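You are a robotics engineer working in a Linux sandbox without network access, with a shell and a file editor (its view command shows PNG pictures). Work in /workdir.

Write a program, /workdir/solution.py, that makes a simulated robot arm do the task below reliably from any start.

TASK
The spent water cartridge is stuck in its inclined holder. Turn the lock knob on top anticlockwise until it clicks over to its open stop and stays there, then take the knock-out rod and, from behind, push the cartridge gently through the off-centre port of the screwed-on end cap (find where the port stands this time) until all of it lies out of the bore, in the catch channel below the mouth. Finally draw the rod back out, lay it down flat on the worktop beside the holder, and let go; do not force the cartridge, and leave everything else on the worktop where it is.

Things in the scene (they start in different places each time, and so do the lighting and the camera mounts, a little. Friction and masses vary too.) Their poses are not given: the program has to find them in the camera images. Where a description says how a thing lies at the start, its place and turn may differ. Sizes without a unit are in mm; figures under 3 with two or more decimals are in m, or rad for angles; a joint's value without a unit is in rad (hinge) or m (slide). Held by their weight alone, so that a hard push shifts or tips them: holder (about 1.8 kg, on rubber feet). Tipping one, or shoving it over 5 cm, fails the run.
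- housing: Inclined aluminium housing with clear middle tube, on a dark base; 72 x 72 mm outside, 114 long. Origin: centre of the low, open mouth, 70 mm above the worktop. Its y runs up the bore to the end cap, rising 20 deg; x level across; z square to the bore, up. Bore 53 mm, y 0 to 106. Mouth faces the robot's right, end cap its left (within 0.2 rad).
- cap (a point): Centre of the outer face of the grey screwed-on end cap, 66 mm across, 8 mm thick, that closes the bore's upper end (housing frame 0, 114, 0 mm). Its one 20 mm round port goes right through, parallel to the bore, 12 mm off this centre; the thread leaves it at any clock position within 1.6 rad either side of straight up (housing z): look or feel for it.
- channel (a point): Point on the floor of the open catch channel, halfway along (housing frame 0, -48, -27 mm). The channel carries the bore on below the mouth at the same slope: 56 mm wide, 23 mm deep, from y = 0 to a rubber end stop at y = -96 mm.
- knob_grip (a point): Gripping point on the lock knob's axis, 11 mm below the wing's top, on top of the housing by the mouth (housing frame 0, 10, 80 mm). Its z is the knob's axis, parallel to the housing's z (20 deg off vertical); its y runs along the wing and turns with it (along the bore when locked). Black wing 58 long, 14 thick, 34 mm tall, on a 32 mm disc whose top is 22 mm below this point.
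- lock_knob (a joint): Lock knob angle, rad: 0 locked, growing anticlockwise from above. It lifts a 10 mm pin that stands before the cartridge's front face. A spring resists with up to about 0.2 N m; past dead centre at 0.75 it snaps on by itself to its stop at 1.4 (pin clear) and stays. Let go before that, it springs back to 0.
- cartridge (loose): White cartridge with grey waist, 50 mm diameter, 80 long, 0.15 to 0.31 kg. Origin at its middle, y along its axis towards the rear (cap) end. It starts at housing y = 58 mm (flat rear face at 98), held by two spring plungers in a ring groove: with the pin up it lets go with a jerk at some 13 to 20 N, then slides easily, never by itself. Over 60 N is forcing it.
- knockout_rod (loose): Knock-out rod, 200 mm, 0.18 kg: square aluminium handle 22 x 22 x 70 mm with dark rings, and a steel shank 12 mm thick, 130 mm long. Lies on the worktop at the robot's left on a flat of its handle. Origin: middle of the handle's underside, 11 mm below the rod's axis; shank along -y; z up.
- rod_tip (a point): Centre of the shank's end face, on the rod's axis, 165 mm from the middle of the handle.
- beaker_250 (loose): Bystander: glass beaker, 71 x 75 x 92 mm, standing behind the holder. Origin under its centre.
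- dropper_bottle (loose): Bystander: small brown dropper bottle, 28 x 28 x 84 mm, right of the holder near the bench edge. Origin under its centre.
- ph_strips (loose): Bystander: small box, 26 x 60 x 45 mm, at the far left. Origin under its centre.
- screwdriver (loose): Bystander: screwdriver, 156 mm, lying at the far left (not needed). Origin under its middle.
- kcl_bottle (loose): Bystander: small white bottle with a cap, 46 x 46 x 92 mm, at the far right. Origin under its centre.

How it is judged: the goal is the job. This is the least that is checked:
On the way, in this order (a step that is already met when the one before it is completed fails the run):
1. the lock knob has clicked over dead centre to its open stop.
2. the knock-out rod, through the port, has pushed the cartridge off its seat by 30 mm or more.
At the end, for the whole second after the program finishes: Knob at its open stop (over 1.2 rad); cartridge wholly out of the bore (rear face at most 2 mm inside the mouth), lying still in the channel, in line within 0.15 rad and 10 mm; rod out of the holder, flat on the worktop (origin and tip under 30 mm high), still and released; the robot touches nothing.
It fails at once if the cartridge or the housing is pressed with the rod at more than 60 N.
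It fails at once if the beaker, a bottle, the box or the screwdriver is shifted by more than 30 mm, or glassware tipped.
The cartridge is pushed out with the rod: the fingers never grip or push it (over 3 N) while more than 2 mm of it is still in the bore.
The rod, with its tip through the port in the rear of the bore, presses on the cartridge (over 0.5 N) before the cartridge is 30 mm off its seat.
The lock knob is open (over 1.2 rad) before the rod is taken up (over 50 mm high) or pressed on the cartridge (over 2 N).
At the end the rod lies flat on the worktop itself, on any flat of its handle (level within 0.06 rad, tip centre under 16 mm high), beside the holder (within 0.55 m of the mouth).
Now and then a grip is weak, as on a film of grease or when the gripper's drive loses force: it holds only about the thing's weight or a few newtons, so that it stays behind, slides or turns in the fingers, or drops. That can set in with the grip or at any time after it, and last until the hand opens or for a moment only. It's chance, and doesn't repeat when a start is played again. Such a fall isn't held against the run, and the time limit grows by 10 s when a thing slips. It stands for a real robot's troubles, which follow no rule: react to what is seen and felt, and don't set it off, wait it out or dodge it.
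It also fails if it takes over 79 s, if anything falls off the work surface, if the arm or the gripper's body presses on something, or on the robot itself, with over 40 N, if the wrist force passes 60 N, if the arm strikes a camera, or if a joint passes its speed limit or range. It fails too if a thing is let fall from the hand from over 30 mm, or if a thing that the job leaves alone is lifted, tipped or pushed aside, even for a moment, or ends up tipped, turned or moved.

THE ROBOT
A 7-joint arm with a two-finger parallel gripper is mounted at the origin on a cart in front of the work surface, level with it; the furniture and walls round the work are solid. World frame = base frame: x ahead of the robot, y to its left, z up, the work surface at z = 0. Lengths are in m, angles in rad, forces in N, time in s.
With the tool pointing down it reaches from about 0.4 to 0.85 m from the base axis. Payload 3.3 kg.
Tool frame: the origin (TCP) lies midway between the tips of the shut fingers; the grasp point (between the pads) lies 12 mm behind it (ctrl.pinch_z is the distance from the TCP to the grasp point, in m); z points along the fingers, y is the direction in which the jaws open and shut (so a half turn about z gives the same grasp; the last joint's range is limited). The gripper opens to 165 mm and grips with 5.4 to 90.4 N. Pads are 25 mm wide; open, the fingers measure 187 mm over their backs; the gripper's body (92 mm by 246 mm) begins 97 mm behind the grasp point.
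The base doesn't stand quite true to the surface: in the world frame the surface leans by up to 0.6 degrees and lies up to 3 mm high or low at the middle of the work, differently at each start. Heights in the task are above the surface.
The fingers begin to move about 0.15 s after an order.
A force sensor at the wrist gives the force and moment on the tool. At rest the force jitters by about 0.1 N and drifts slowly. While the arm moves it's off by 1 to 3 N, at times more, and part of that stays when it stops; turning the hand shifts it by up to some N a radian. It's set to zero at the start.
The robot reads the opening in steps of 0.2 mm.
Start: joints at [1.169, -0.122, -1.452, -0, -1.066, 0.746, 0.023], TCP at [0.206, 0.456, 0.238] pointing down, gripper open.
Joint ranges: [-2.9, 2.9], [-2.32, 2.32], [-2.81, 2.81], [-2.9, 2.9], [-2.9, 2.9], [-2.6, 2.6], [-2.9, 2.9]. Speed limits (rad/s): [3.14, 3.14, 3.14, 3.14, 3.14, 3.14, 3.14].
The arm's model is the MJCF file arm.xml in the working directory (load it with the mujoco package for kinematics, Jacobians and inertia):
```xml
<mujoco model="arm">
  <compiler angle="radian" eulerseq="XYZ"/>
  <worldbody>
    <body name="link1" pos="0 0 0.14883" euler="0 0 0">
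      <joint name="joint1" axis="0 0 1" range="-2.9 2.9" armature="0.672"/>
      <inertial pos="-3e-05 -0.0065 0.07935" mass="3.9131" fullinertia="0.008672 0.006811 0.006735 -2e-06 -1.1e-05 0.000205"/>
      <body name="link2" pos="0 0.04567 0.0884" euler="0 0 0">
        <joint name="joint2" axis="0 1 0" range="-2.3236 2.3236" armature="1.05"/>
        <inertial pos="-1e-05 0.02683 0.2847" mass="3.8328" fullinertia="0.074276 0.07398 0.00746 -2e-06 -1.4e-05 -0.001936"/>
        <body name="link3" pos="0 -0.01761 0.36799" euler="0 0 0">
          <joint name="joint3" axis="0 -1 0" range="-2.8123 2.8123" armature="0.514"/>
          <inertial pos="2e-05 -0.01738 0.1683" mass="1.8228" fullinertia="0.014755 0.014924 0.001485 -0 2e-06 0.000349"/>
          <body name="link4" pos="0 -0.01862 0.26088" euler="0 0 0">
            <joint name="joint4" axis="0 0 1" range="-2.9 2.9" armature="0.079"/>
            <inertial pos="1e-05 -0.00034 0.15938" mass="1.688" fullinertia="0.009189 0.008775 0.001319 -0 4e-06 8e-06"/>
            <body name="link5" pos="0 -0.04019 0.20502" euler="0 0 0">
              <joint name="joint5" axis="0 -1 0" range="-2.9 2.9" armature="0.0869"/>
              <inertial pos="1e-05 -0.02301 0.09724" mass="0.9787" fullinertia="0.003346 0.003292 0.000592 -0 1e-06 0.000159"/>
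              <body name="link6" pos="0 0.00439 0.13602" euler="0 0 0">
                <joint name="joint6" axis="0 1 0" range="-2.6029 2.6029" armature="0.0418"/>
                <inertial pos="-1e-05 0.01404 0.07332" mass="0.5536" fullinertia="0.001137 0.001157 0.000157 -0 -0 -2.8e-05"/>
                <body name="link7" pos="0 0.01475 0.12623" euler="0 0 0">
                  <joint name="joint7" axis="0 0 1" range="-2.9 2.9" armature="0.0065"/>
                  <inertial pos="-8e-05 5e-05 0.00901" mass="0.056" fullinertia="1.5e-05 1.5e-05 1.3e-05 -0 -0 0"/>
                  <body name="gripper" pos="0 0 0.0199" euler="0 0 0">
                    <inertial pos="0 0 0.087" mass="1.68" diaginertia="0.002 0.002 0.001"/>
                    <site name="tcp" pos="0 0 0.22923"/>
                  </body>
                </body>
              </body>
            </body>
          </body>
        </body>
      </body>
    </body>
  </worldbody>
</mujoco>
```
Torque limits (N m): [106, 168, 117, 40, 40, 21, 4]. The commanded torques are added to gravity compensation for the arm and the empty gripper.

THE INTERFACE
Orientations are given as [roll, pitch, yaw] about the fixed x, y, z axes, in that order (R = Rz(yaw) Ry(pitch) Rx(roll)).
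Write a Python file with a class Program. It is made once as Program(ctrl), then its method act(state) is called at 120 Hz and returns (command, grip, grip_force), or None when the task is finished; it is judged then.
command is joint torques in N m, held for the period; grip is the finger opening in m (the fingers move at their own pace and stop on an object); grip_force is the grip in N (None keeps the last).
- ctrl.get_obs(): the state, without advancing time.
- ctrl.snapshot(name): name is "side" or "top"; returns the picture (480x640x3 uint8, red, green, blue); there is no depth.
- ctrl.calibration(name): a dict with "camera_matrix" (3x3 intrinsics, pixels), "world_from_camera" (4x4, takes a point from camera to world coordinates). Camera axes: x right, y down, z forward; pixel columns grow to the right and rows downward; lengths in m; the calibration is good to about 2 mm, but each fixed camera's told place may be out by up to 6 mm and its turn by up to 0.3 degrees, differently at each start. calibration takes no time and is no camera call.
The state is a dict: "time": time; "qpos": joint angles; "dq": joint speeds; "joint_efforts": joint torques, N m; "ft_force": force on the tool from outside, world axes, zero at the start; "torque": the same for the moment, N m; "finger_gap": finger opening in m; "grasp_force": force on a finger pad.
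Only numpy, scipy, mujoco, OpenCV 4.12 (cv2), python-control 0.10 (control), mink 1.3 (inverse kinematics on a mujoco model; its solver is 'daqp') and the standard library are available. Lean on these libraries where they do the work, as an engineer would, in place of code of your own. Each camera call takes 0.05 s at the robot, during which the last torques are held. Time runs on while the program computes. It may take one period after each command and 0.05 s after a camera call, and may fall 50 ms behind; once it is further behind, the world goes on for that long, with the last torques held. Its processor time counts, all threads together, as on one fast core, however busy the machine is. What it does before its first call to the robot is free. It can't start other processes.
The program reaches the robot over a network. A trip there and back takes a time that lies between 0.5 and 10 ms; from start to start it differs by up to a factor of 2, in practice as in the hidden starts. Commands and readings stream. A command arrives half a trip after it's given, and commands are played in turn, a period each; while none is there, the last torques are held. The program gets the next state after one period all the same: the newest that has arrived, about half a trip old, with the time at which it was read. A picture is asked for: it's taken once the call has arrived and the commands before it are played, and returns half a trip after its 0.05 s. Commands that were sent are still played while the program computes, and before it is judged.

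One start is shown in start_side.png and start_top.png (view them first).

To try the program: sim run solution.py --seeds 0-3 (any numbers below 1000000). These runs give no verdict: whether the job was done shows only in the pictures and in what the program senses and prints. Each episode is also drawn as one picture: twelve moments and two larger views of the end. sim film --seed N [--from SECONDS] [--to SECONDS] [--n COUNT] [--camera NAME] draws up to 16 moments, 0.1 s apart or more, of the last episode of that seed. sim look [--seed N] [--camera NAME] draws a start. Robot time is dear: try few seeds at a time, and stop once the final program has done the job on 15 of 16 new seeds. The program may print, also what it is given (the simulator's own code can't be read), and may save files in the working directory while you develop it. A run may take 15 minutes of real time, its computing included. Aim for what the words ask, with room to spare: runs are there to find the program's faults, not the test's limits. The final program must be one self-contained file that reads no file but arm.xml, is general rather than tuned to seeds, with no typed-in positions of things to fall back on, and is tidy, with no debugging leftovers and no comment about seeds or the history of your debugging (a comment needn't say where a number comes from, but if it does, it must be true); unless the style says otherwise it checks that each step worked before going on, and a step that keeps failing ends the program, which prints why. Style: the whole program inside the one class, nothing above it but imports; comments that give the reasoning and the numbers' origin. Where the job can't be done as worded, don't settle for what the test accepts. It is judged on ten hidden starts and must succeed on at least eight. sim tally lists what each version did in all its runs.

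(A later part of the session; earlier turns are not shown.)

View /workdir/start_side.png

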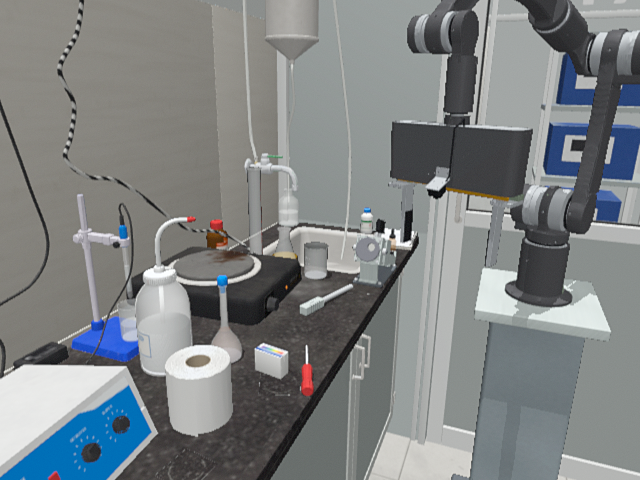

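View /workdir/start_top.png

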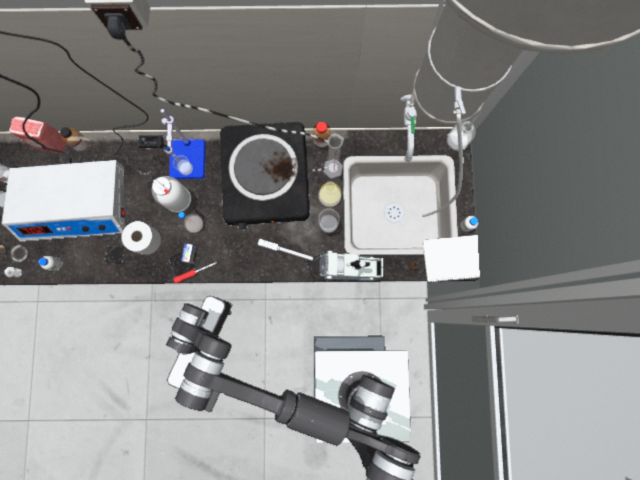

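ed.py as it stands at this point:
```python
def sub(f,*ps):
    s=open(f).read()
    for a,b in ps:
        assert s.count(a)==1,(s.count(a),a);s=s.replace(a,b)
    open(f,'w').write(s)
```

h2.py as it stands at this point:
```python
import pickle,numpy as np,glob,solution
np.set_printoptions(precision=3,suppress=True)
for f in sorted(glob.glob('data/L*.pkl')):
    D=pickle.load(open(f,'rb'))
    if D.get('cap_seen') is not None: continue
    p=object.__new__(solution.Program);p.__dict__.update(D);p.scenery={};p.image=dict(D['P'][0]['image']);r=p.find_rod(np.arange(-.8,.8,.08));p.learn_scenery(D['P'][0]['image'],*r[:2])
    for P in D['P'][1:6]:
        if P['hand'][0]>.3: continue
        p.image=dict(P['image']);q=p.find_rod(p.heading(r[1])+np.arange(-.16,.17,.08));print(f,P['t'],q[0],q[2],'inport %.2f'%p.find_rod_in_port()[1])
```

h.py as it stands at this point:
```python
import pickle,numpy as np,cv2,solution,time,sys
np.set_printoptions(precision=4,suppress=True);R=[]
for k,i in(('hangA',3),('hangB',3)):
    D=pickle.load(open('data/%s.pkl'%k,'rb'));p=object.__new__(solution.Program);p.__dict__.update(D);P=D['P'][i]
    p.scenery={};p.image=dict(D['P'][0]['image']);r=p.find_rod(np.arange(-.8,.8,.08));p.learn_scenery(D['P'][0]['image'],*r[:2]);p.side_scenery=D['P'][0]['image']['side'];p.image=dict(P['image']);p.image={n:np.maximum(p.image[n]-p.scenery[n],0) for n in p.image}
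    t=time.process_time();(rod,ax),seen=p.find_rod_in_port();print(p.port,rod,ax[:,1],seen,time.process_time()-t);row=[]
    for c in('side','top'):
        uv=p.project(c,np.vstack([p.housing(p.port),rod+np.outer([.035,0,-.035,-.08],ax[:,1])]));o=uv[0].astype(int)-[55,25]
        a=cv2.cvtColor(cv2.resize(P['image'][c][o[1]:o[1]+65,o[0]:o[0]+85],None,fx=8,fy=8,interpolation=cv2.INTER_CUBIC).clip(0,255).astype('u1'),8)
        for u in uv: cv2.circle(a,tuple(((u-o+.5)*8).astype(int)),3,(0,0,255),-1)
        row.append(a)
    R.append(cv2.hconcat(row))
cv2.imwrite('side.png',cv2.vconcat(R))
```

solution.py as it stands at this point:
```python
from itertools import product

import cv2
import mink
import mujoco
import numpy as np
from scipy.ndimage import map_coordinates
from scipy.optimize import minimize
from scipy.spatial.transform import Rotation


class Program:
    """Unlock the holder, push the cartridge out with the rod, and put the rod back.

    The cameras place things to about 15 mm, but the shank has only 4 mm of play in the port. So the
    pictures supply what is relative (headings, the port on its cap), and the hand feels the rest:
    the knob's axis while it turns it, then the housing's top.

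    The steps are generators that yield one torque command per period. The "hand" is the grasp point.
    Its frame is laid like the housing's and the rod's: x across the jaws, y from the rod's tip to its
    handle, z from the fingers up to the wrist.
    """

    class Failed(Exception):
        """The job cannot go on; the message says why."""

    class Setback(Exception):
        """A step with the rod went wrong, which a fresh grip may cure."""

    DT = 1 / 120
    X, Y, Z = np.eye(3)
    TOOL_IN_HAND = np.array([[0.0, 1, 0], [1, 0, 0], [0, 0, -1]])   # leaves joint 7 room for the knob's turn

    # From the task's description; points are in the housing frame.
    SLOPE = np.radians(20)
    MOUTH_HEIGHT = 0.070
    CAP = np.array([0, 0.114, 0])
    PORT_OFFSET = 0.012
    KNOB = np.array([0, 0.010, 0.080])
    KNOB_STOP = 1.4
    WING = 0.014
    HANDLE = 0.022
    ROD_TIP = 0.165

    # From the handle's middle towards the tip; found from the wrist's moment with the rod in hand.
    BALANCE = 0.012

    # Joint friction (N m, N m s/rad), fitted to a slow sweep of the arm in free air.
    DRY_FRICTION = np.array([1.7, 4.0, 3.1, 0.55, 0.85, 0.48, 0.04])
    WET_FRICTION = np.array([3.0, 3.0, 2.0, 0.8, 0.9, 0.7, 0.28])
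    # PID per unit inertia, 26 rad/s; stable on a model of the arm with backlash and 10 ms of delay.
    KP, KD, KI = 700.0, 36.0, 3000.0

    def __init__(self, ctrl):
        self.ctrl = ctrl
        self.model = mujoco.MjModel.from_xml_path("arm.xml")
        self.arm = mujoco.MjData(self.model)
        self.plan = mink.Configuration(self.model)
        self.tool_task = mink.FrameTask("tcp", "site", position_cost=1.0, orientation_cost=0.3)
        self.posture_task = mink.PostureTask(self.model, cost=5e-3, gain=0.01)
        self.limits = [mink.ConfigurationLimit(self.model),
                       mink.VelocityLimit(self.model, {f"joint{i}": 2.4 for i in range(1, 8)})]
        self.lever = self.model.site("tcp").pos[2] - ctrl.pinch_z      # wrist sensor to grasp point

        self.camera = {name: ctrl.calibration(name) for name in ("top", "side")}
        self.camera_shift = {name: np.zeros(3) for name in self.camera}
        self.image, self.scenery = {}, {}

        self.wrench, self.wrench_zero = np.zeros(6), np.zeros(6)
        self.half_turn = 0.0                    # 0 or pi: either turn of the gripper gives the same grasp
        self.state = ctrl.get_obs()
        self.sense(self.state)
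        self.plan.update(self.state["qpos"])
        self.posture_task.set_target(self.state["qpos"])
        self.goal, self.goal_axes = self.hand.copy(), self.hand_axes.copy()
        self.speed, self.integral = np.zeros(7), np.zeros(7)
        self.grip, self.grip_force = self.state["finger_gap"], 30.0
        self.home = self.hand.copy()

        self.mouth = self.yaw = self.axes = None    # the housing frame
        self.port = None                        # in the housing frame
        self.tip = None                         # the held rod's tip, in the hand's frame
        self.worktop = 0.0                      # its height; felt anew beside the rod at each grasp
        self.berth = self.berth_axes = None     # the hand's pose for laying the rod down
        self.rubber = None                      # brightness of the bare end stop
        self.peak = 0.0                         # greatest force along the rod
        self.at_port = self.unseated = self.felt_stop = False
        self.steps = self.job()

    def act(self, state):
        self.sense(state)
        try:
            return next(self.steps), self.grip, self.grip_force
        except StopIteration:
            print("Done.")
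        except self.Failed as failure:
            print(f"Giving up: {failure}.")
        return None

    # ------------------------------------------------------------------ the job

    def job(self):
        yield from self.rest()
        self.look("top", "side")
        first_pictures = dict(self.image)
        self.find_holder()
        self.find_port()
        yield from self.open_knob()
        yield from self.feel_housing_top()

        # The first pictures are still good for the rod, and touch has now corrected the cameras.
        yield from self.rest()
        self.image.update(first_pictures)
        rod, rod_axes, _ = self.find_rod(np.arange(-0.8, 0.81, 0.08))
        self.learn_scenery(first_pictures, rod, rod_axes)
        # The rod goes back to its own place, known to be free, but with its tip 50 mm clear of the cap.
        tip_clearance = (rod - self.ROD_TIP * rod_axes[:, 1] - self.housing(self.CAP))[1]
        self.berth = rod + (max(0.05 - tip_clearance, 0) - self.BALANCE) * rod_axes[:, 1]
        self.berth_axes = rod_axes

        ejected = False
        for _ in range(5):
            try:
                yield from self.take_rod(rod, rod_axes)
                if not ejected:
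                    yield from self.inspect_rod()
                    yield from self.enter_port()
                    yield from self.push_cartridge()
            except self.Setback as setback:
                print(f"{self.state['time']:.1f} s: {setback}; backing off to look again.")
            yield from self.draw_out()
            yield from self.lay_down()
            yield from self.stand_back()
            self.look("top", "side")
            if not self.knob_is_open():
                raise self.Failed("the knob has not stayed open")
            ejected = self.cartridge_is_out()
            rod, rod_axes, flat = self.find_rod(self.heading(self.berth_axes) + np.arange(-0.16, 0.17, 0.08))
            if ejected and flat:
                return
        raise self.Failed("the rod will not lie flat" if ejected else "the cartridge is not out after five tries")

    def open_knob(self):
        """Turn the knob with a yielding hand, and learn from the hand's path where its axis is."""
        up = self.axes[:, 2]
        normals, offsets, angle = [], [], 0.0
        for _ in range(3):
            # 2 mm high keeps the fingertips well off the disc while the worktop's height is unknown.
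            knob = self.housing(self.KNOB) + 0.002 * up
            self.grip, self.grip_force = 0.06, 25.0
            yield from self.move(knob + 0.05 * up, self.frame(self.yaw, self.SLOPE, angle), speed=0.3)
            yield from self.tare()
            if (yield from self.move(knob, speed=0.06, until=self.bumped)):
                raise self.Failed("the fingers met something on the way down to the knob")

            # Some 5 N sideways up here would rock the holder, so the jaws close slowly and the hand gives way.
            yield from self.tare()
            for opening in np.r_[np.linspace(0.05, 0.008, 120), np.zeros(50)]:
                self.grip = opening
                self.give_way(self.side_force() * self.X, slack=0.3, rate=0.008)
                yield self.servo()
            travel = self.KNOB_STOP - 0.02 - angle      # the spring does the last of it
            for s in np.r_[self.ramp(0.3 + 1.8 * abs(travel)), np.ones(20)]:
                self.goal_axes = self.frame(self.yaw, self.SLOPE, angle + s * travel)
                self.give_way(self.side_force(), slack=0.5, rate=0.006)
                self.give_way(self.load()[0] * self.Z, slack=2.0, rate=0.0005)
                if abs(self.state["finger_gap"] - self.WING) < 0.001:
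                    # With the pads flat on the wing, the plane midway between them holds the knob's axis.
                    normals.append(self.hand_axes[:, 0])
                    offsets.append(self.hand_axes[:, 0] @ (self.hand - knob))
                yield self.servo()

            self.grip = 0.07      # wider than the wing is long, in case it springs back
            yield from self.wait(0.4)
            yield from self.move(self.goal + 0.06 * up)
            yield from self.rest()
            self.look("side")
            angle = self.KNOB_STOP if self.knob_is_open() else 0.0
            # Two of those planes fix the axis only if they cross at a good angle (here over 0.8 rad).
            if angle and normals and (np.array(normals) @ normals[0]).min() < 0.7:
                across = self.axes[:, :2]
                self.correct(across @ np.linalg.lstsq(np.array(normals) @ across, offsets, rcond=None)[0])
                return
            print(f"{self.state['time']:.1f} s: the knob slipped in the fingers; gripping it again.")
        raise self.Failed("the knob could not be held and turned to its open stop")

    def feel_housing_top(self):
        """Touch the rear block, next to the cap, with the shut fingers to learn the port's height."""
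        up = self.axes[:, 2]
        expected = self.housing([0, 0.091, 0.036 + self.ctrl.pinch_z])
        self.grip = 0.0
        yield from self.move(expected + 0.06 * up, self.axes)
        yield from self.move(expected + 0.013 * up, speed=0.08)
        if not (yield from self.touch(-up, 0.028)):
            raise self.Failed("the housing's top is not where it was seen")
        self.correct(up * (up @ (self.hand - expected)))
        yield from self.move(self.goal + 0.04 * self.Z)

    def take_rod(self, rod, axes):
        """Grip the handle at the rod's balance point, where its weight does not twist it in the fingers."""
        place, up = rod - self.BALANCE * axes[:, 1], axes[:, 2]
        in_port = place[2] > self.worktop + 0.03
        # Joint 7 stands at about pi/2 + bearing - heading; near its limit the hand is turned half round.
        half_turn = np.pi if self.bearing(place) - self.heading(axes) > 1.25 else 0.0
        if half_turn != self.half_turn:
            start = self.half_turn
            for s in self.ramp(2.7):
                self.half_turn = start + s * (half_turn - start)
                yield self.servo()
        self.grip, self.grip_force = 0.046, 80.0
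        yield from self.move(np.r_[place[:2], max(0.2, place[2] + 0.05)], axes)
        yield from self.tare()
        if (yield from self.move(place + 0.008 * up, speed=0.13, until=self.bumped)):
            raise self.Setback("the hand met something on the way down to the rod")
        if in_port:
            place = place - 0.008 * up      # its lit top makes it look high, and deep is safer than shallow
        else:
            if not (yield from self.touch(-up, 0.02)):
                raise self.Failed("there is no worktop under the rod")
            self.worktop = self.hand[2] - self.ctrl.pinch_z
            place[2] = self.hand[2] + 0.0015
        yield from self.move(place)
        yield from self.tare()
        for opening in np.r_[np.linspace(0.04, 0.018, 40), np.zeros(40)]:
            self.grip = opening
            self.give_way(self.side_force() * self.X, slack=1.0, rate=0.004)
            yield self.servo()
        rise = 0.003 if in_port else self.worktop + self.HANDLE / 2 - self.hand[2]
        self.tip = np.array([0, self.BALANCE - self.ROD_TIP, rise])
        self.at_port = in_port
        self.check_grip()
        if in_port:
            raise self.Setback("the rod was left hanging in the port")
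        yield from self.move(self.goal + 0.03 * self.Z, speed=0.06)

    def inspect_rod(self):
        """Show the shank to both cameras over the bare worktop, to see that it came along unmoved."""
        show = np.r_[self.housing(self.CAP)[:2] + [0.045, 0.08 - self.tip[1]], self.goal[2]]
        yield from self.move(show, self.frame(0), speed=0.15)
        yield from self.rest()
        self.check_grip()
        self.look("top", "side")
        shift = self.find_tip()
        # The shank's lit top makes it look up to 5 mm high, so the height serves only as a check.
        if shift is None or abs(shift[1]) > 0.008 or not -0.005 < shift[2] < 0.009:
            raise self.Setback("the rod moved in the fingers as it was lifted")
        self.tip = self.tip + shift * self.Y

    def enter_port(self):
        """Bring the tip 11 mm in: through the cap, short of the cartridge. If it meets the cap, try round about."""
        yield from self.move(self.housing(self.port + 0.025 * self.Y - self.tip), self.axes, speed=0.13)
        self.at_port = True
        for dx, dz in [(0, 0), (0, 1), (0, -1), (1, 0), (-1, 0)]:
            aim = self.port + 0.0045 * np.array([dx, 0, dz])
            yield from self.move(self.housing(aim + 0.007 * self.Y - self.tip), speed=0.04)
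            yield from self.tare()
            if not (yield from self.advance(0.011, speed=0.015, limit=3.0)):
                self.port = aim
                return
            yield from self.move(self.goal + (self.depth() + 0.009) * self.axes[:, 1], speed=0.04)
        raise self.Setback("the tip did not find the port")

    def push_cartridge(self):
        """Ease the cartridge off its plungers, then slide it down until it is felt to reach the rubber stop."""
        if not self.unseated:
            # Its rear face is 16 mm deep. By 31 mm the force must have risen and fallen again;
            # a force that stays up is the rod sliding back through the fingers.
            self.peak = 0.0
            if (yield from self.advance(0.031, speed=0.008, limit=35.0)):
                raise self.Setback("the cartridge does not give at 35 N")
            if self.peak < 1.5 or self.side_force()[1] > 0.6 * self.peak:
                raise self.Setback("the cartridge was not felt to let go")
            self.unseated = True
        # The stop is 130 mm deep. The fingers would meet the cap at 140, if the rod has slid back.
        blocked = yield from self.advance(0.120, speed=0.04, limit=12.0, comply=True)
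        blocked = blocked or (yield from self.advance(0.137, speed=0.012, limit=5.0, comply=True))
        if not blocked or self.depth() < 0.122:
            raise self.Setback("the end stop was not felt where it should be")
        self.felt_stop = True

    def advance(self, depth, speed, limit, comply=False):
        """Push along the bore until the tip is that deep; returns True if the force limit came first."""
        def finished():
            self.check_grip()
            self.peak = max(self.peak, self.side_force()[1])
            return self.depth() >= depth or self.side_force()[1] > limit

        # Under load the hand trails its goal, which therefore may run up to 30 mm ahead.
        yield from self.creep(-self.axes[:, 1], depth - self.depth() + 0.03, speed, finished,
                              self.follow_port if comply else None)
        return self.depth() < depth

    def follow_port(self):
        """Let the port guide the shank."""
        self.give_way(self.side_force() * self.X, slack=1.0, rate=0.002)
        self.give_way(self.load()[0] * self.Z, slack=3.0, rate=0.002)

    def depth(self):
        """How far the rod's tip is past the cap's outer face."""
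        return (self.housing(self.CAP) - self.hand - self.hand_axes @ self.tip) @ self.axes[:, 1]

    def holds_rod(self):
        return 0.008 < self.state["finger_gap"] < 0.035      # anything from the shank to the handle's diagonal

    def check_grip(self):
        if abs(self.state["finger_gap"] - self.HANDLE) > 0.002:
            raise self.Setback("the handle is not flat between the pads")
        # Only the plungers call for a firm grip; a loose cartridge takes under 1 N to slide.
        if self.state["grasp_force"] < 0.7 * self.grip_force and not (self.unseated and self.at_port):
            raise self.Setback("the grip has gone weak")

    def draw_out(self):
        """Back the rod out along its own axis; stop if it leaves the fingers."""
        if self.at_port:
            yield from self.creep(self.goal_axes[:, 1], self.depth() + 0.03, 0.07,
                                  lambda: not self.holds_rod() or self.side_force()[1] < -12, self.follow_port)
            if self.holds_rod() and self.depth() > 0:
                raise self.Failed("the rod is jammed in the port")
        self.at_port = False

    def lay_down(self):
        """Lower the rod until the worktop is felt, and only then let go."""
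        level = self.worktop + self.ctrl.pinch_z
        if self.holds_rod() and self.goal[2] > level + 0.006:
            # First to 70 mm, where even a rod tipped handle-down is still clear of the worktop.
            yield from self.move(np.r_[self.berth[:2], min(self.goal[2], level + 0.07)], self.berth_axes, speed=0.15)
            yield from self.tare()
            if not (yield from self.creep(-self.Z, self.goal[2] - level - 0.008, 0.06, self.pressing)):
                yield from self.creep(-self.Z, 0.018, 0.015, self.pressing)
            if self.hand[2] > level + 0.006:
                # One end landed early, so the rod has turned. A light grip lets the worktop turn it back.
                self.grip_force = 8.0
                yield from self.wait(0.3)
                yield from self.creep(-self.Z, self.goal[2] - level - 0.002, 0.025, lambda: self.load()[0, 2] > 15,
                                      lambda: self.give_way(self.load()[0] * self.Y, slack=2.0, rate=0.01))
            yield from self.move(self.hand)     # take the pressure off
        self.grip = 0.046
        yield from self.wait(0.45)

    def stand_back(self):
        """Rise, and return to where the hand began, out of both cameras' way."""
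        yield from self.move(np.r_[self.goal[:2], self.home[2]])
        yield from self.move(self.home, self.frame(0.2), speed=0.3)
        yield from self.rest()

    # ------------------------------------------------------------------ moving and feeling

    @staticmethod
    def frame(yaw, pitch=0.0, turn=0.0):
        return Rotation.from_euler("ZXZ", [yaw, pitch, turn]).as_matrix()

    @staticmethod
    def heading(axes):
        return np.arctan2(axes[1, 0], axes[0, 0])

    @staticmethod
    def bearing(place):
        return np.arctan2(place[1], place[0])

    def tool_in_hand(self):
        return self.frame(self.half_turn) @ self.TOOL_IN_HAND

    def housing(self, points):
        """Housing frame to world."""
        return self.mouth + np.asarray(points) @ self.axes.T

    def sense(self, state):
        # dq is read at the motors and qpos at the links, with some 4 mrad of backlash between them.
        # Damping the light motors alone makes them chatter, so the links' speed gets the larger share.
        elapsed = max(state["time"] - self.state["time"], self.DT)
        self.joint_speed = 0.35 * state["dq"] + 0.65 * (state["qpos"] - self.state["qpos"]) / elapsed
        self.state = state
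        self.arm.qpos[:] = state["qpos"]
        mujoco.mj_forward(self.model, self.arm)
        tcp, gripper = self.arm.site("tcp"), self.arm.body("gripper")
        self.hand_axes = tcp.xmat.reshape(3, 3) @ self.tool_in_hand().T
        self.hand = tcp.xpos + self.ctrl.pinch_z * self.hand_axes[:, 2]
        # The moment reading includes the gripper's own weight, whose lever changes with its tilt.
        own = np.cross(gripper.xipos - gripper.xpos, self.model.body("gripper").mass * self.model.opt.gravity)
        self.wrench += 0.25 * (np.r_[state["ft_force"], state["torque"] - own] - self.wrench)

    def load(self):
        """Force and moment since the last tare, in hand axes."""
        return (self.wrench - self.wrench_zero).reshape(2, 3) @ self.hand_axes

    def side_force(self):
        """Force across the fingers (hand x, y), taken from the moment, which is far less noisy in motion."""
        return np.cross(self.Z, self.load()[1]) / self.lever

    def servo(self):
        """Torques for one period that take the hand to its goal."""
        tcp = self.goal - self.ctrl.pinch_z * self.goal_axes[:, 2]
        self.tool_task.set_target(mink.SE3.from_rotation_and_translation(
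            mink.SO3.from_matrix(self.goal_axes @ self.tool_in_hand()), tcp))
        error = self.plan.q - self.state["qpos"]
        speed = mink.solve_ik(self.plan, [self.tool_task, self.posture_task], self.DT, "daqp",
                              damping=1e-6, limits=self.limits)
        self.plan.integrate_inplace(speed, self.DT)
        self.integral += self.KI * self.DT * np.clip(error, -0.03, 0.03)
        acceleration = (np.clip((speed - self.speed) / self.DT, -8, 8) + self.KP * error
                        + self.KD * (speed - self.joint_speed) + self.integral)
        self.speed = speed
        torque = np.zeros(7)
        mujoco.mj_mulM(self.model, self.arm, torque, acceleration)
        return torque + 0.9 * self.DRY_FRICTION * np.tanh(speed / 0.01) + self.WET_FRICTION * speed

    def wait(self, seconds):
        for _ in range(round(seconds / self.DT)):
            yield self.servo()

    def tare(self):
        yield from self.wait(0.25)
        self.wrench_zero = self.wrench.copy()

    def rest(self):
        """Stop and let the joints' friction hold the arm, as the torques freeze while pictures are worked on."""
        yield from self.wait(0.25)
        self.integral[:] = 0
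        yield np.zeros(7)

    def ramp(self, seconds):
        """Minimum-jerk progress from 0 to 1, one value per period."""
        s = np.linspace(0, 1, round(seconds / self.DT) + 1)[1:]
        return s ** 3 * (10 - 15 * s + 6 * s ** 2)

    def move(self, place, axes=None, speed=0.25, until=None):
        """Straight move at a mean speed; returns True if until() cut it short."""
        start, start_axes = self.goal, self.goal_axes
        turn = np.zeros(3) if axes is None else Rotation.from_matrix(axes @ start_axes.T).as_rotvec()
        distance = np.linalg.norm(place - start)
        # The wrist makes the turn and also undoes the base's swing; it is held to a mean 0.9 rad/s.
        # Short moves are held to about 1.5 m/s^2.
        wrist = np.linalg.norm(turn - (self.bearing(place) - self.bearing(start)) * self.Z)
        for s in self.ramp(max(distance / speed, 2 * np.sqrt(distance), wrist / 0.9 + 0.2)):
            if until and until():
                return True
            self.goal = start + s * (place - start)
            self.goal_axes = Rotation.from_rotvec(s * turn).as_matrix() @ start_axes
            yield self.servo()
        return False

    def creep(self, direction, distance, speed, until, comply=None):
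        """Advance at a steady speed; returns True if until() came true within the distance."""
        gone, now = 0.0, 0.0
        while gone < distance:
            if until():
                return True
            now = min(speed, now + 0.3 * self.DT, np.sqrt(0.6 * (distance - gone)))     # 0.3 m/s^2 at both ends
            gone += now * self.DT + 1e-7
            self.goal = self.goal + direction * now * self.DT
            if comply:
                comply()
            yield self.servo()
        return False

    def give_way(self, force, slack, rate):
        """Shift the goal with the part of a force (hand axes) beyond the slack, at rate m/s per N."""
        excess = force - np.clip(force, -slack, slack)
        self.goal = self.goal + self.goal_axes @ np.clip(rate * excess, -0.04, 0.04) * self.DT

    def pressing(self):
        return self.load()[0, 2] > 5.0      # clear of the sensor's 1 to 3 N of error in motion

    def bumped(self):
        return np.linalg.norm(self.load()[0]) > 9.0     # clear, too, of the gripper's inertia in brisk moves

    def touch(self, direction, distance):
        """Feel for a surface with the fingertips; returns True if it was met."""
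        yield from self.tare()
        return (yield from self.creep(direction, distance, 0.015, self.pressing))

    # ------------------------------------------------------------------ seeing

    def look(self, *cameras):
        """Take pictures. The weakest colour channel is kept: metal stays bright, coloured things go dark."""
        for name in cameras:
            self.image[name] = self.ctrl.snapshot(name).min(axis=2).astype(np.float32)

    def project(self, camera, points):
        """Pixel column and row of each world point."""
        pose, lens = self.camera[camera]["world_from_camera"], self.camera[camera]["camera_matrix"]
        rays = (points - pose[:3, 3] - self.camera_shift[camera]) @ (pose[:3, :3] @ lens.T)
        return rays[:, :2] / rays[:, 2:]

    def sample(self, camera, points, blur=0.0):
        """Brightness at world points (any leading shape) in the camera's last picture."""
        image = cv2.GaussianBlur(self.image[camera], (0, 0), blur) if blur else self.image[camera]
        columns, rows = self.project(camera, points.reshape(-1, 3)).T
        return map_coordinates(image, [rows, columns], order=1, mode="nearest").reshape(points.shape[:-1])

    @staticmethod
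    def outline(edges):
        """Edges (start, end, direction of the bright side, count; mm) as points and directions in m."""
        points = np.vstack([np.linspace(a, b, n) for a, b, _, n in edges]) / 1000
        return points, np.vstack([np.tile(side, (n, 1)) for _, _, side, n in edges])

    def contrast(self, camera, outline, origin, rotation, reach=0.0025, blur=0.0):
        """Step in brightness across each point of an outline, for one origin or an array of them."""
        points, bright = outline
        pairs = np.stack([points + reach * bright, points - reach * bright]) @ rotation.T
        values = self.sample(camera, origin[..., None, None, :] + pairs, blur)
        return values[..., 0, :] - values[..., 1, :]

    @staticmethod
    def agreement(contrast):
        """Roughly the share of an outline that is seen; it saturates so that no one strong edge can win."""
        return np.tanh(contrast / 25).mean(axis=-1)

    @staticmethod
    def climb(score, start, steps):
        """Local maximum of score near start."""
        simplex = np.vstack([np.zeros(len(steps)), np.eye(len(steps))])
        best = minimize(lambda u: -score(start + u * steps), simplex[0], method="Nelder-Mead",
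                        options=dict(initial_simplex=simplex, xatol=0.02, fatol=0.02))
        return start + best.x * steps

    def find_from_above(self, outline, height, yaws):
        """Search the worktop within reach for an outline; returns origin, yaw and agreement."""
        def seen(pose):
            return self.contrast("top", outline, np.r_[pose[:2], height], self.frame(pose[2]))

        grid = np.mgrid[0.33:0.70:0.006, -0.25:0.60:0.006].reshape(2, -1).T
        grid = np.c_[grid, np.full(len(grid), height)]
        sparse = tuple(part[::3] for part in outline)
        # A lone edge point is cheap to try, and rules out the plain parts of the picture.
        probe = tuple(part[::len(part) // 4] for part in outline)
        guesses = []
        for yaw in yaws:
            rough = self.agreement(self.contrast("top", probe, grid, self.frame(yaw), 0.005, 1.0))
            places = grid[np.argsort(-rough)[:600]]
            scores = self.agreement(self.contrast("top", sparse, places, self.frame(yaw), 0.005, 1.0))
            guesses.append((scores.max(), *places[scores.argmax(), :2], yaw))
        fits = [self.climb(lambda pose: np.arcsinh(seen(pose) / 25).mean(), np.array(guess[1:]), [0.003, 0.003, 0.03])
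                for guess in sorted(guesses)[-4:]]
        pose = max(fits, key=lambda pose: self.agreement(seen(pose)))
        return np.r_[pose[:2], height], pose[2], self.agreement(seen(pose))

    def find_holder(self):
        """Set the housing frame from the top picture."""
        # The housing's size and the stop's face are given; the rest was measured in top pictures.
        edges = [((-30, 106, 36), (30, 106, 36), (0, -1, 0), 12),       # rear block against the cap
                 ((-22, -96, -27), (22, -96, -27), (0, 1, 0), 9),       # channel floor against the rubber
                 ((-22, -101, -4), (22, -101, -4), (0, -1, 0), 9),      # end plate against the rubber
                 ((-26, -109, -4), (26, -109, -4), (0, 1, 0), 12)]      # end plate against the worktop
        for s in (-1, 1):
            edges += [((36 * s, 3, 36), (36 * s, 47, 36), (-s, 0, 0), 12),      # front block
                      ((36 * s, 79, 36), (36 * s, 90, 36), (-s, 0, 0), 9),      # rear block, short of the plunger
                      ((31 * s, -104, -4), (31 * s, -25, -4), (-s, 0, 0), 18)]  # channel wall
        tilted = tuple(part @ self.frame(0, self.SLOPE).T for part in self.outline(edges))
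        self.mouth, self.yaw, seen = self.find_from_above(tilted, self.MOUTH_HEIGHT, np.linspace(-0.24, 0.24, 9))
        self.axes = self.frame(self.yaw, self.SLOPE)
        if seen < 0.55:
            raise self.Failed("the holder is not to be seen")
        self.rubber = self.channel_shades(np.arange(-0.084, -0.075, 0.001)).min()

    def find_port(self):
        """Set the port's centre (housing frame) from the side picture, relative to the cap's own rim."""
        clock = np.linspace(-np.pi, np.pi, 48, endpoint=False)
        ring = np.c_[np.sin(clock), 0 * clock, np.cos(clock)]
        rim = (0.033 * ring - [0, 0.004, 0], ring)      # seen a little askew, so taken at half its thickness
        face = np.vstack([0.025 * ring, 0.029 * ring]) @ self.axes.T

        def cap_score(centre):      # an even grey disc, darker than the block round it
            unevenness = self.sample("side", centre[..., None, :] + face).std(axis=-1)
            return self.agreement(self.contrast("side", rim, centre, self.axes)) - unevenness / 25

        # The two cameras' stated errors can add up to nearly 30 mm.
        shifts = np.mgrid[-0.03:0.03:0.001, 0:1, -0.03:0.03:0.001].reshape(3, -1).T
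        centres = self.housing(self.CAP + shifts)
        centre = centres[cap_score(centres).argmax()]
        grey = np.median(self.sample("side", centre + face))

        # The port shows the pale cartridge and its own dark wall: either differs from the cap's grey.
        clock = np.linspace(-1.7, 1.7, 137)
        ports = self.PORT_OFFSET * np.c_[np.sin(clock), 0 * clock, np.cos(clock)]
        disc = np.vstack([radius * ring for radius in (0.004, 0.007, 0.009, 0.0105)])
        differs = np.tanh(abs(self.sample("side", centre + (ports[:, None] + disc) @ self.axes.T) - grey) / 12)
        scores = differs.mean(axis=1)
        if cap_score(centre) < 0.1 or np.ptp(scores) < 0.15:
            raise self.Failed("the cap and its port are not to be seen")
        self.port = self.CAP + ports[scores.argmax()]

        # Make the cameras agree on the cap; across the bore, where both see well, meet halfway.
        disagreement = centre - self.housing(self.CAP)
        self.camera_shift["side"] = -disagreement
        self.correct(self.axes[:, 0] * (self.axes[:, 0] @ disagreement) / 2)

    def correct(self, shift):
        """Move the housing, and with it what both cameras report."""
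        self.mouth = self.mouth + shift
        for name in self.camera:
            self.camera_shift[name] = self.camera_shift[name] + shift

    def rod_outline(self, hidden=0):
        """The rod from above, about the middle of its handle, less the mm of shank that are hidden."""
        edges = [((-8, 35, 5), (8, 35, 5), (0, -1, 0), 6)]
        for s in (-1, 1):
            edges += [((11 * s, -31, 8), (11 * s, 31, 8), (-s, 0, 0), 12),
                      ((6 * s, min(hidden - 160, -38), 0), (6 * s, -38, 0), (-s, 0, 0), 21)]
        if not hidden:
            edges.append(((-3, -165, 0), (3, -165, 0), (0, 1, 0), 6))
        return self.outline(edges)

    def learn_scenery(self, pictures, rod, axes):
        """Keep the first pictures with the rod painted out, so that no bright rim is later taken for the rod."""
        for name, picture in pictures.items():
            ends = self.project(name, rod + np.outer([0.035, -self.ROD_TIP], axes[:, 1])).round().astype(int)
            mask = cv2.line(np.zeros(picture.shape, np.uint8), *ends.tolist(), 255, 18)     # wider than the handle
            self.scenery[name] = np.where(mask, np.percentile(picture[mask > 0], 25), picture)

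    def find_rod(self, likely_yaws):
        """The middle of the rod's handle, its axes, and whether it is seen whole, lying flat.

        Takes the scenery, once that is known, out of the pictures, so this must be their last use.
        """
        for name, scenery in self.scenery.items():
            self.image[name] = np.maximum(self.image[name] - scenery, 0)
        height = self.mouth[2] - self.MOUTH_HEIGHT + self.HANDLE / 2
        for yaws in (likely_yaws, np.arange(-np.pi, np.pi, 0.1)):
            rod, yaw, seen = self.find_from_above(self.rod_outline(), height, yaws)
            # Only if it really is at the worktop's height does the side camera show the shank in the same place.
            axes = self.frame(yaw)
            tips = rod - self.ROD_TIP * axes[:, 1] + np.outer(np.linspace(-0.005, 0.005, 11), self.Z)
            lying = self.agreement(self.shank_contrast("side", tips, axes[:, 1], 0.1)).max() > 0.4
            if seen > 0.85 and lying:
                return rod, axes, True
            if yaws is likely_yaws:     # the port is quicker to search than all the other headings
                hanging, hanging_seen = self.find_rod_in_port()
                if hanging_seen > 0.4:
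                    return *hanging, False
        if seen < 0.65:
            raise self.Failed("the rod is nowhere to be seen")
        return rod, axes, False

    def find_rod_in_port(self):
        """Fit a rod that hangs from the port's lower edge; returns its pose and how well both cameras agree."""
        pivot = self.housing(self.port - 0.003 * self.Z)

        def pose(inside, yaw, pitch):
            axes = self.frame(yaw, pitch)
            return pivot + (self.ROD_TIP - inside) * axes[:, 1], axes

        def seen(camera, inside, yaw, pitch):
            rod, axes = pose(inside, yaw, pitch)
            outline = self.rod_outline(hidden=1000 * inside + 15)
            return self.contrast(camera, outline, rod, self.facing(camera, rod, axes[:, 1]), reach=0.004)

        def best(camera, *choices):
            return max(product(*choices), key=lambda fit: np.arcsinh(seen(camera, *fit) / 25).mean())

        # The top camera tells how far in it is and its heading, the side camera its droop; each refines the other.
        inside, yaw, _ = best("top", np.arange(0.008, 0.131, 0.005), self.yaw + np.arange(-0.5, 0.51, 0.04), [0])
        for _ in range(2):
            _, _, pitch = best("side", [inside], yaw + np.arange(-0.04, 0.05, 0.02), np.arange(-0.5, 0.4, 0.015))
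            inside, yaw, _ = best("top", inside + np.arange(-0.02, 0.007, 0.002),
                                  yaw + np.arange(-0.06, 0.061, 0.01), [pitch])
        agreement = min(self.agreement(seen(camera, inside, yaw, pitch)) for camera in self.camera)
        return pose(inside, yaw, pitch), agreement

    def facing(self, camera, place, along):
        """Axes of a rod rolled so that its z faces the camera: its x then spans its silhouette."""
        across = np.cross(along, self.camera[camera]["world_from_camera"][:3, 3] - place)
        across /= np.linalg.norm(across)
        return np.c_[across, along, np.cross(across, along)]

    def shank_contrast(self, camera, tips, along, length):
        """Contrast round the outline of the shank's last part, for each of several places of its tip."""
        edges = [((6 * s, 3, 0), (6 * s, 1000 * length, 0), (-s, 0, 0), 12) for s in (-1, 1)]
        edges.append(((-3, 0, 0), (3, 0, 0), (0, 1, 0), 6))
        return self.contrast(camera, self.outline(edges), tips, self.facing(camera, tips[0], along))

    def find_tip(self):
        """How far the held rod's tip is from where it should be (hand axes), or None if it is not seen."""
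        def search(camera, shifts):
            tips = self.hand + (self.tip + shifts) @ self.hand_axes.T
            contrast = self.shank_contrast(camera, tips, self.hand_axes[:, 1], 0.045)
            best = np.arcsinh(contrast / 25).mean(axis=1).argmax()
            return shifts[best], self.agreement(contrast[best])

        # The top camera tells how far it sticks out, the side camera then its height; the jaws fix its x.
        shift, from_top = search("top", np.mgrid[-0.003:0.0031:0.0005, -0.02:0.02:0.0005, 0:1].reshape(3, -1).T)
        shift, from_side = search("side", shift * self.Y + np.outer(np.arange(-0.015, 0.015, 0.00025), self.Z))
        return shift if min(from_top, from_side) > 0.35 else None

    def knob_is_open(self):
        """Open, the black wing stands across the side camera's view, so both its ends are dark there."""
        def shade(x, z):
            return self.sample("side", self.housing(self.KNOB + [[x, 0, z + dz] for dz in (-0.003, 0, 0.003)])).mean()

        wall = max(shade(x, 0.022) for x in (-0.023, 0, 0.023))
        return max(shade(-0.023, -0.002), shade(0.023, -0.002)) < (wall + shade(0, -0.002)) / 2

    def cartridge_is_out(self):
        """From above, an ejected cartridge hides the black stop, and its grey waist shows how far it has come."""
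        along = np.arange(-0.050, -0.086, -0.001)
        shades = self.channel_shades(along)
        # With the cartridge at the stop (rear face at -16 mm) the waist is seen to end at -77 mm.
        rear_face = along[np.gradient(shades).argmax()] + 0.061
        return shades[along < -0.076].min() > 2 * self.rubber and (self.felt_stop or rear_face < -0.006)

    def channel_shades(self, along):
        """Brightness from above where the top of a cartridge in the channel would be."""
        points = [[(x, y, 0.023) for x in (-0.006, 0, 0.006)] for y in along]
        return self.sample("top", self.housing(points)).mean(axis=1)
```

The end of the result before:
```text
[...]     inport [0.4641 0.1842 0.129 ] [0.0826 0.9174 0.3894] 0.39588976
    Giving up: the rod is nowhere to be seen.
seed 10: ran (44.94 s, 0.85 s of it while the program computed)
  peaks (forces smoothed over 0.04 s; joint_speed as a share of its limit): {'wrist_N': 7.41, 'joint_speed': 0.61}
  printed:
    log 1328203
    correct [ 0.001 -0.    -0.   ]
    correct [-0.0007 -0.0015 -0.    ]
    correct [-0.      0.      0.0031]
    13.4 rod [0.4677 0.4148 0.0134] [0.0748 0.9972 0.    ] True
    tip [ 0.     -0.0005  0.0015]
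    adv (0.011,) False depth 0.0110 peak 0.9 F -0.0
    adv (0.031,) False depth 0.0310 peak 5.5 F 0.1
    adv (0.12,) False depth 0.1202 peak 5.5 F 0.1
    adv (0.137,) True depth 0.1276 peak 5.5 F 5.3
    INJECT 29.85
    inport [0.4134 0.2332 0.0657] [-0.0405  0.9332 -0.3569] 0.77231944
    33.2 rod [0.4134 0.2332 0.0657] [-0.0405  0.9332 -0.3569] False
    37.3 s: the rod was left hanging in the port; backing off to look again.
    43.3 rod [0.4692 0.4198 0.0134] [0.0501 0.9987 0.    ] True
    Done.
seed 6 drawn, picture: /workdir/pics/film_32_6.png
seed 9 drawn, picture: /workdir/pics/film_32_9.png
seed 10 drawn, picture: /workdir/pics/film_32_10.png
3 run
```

```bash
cd /workdir; cp data/L1369550.pkl data/hangC.pkl; sed -i "s/('hangB',3))/('hangB',3),('hangC',3))/" h.py; python h.py
```

View /workdir/side.png

```text
[-0.009   0.114   0.0079] [0.4134 0.2332 0.0657] [-0.0405  0.9332 -0.3569] 0.76143295 0.5957660470000001
[-0.0116  0.114   0.0029] [0.4635 0.2289 0.1172] [0.2197 0.9719 0.0849] 0.7895527 0.6600327750000003
[0.0117 0.114  0.0026] [0.4641 0.1842 0.129 ] [0.0826 0.9174 0.3894] 0.39588976 0.5025349979999998
```

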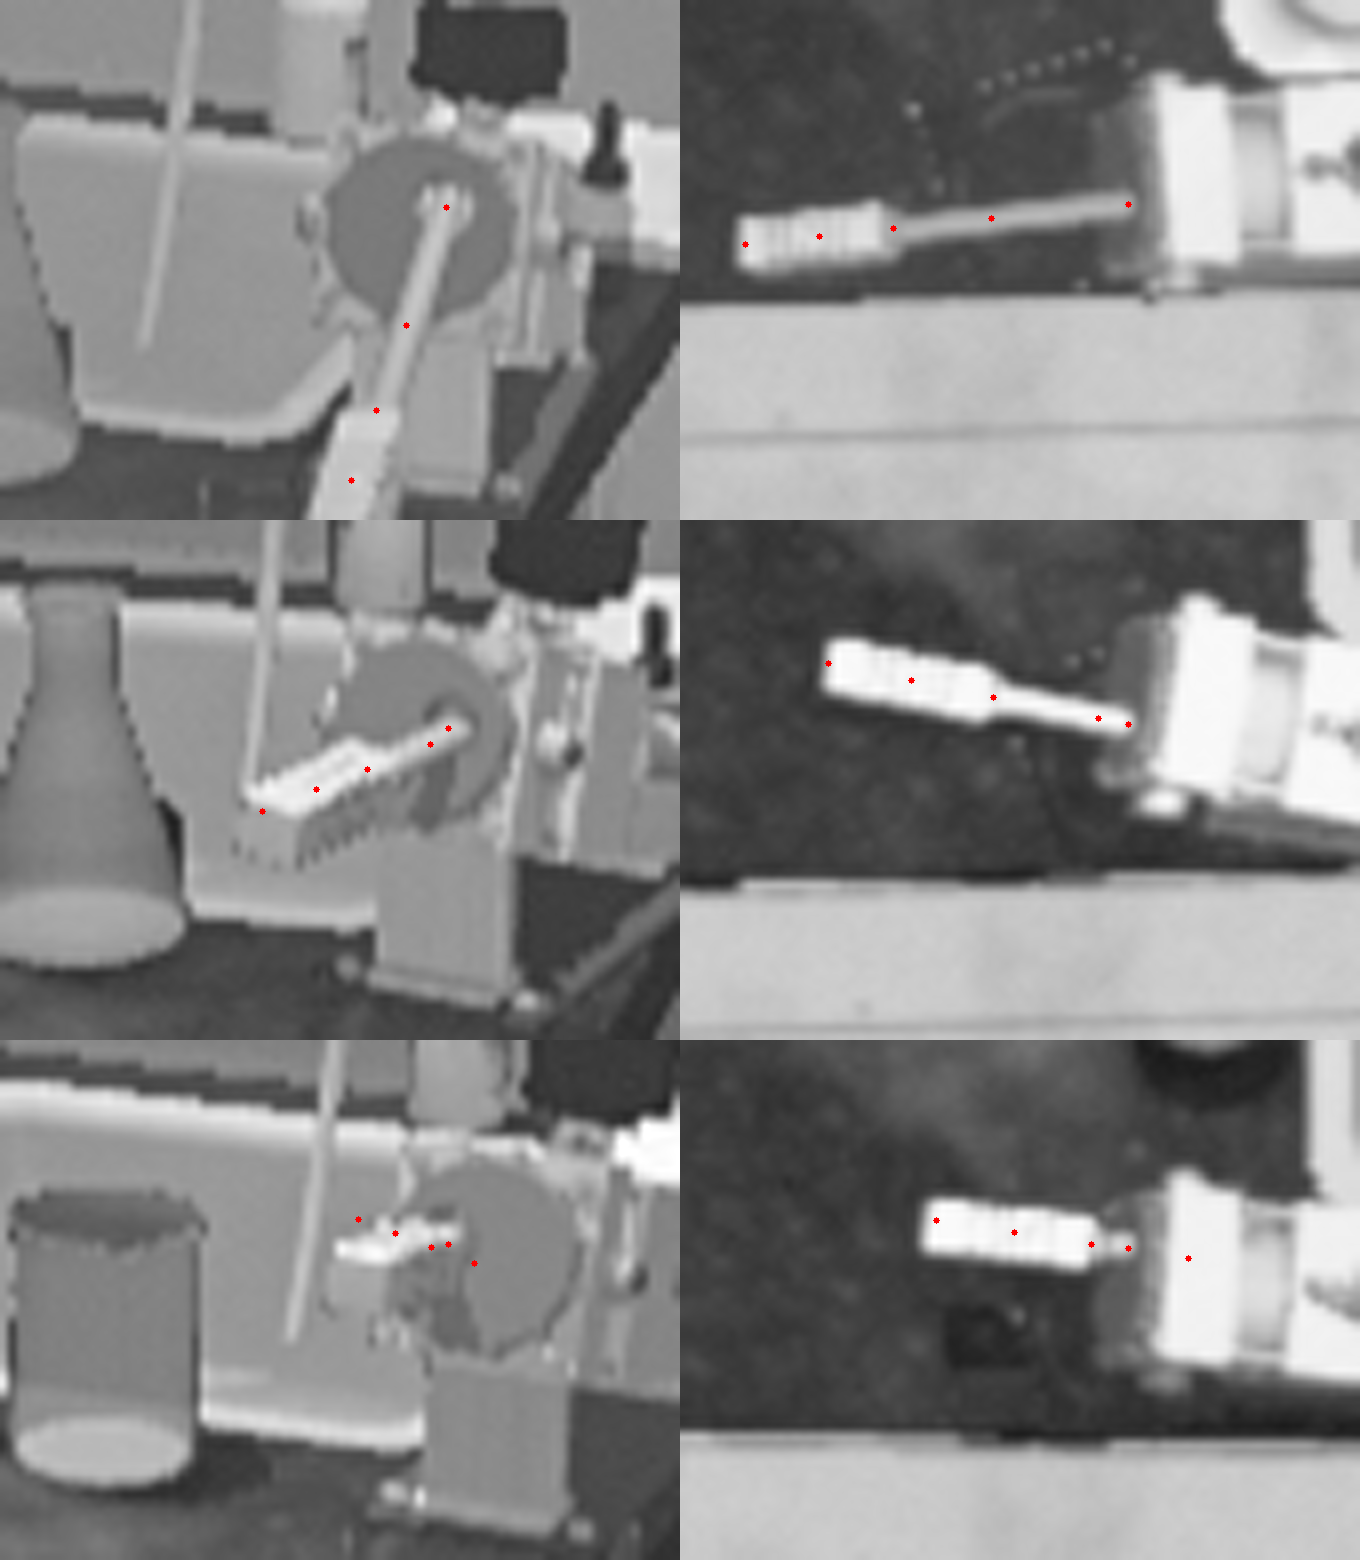

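```bash
cd /workdir; python - <<'E'
from ed import sub
s=open('solution.py').read()
a=s.index('        def seen(camera, inside');b=s.index('    def find_tip')
s=s[:a]+'''        def from_top(inside, yaw, pitch):
            return self.contrast("top", self.rod_outline(1000 * inside + 15), *pose(inside, yaw, pitch), reach=0.004)

        def from_side(inside, yaw, pitch):      # against the pale sink only the rod's lit top stands out
            rod, axes = pose(inside, yaw, pitch)
            lit = [(x, y, 0.011) for x in (-0.007, 0, 0.007) for y in np.linspace(-0.03, 0.03, 7)]
            lit += [(0, y, 0.004) for y in np.arange(-0.04, inside - self.ROD_TIP, -0.008)]
            return self.sample("side", rod + np.array(lit) @ axes.T)

        def best(view, *choices):
            return max(product(*choices), key=lambda fit: np.arcsinh(view(*fit) / 25).mean())

        # The top camera tells how far in it is and its heading, the side camera its droop; each refines the other.
        inside, yaw, _ = best(from_top, np.arange(0.008, 0.131, 0.005), self.yaw + np.arange(-0.5, 0.51, 0.04), [0])
        for _ in range(2):
            _, _, pitch = best(from_side, [inside], yaw + np.arange(-0.04, 0.05, 0.02), np.arange(-0.5, 0.35, 0.015))
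            inside, yaw, _ = best(from_top, inside + np.arange(-0.02, 0.007, 0.002),
                                  yaw + np.arange(-0.06, 0.061, 0.01), [pitch])
        agreement = min(self.agreement(view(inside, yaw, pitch)) for view in (from_top, from_side))
        return pose(inside, yaw, pitch), agreement

    def shank_contrast(self, camera, tips, along, length):
        """Contrast round the silhouette of the shank's last part, for each of several places of its tip."""
        across = np.cross(along, self.camera[camera]["world_from_camera"][:3, 3] - tips[0])
        across /= np.linalg.norm(across)
        edges = [((6 * s, 3, 0), (6 * s, 1000 * length, 0), (-s, 0, 0), 12) for s in (-1, 1)]
        edges.append(((-3, 0, 0), (3, 0, 0), (0, 1, 0), 6))
        return self.contrast(camera, self.outline(edges), tips, np.c_[across, along, np.cross(across, along)])

'''+s[b:]
open('solution.py','w').write(s)
sub('solution.py',("place - 0.008 * up      # its lit top makes it look high, and deep is safer than shallow","place - 0.004 * up      # its height is only seen, not felt, and deep is safer than shallow"),("rise = 0.003","rise = 0.004"),("hanging_seen > 0.4","hanging_seen > 0.55"))
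E
python h.py; python h2.py
```

View /workdir/side.png

```text
[-0.009   0.114   0.0079] [0.4133 0.2361 0.0476] [-0.0387  0.8907 -0.4529] 0.92390484 0.28682717700000016
[-0.0116  0.114   0.0029] [0.4635 0.2292 0.1116] [0.2205 0.9751 0.025 ] 0.98956364 0.20204202999999987
[0.0117 0.114  0.0026] [0.4647 0.1858 0.1155] [0.0988 0.9866 0.1296] 0.91372263 0.21618937000000038
data/L1094537.pkl 46.3167 [0.415 0.456 0.008] True inport 0.08
data/L1143419.pkl 39.4833 [0.526 0.372 0.012] True inport 0.22
data/L1213985.pkl 45.4167 [0.491 0.369 0.014] True inport 0.08
data/L1244850.pkl 46.5583 [0.516 0.367 0.015] True inport 0.23
data/L1328203.pkl 33.1917 [0.413 0.236 0.048] False inport 0.92
data/L1328203.pkl 43.3083 [0.469 0.42  0.013] True inport 0.22
data/L1366016.pkl 23.675 [0.461 0.348 0.01 ] True inport 0.24
data/L1366016.pkl 53.05 [0.461 0.348 0.01 ] True inport 0.26
data/L1366978.pkl 43.9333 [0.544 0.34  0.012] True inport 0.30
data/L1369550.pkl 33.025 [0.465 0.186 0.115] False inport 0.91
data/L1434734.pkl 23.7 [0.529 0.321 0.01 ] True inport 0.03
data/L1434734.pkl 55.6417 [0.528 0.319 0.01 ] True inport 0.33
data/L1451099.pkl 29.0167 [0.464 0.229 0.112] False inport 0.99
data/L1451099.pkl 40.2167 [0.456 0.352 0.011] True inport 0.02
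```

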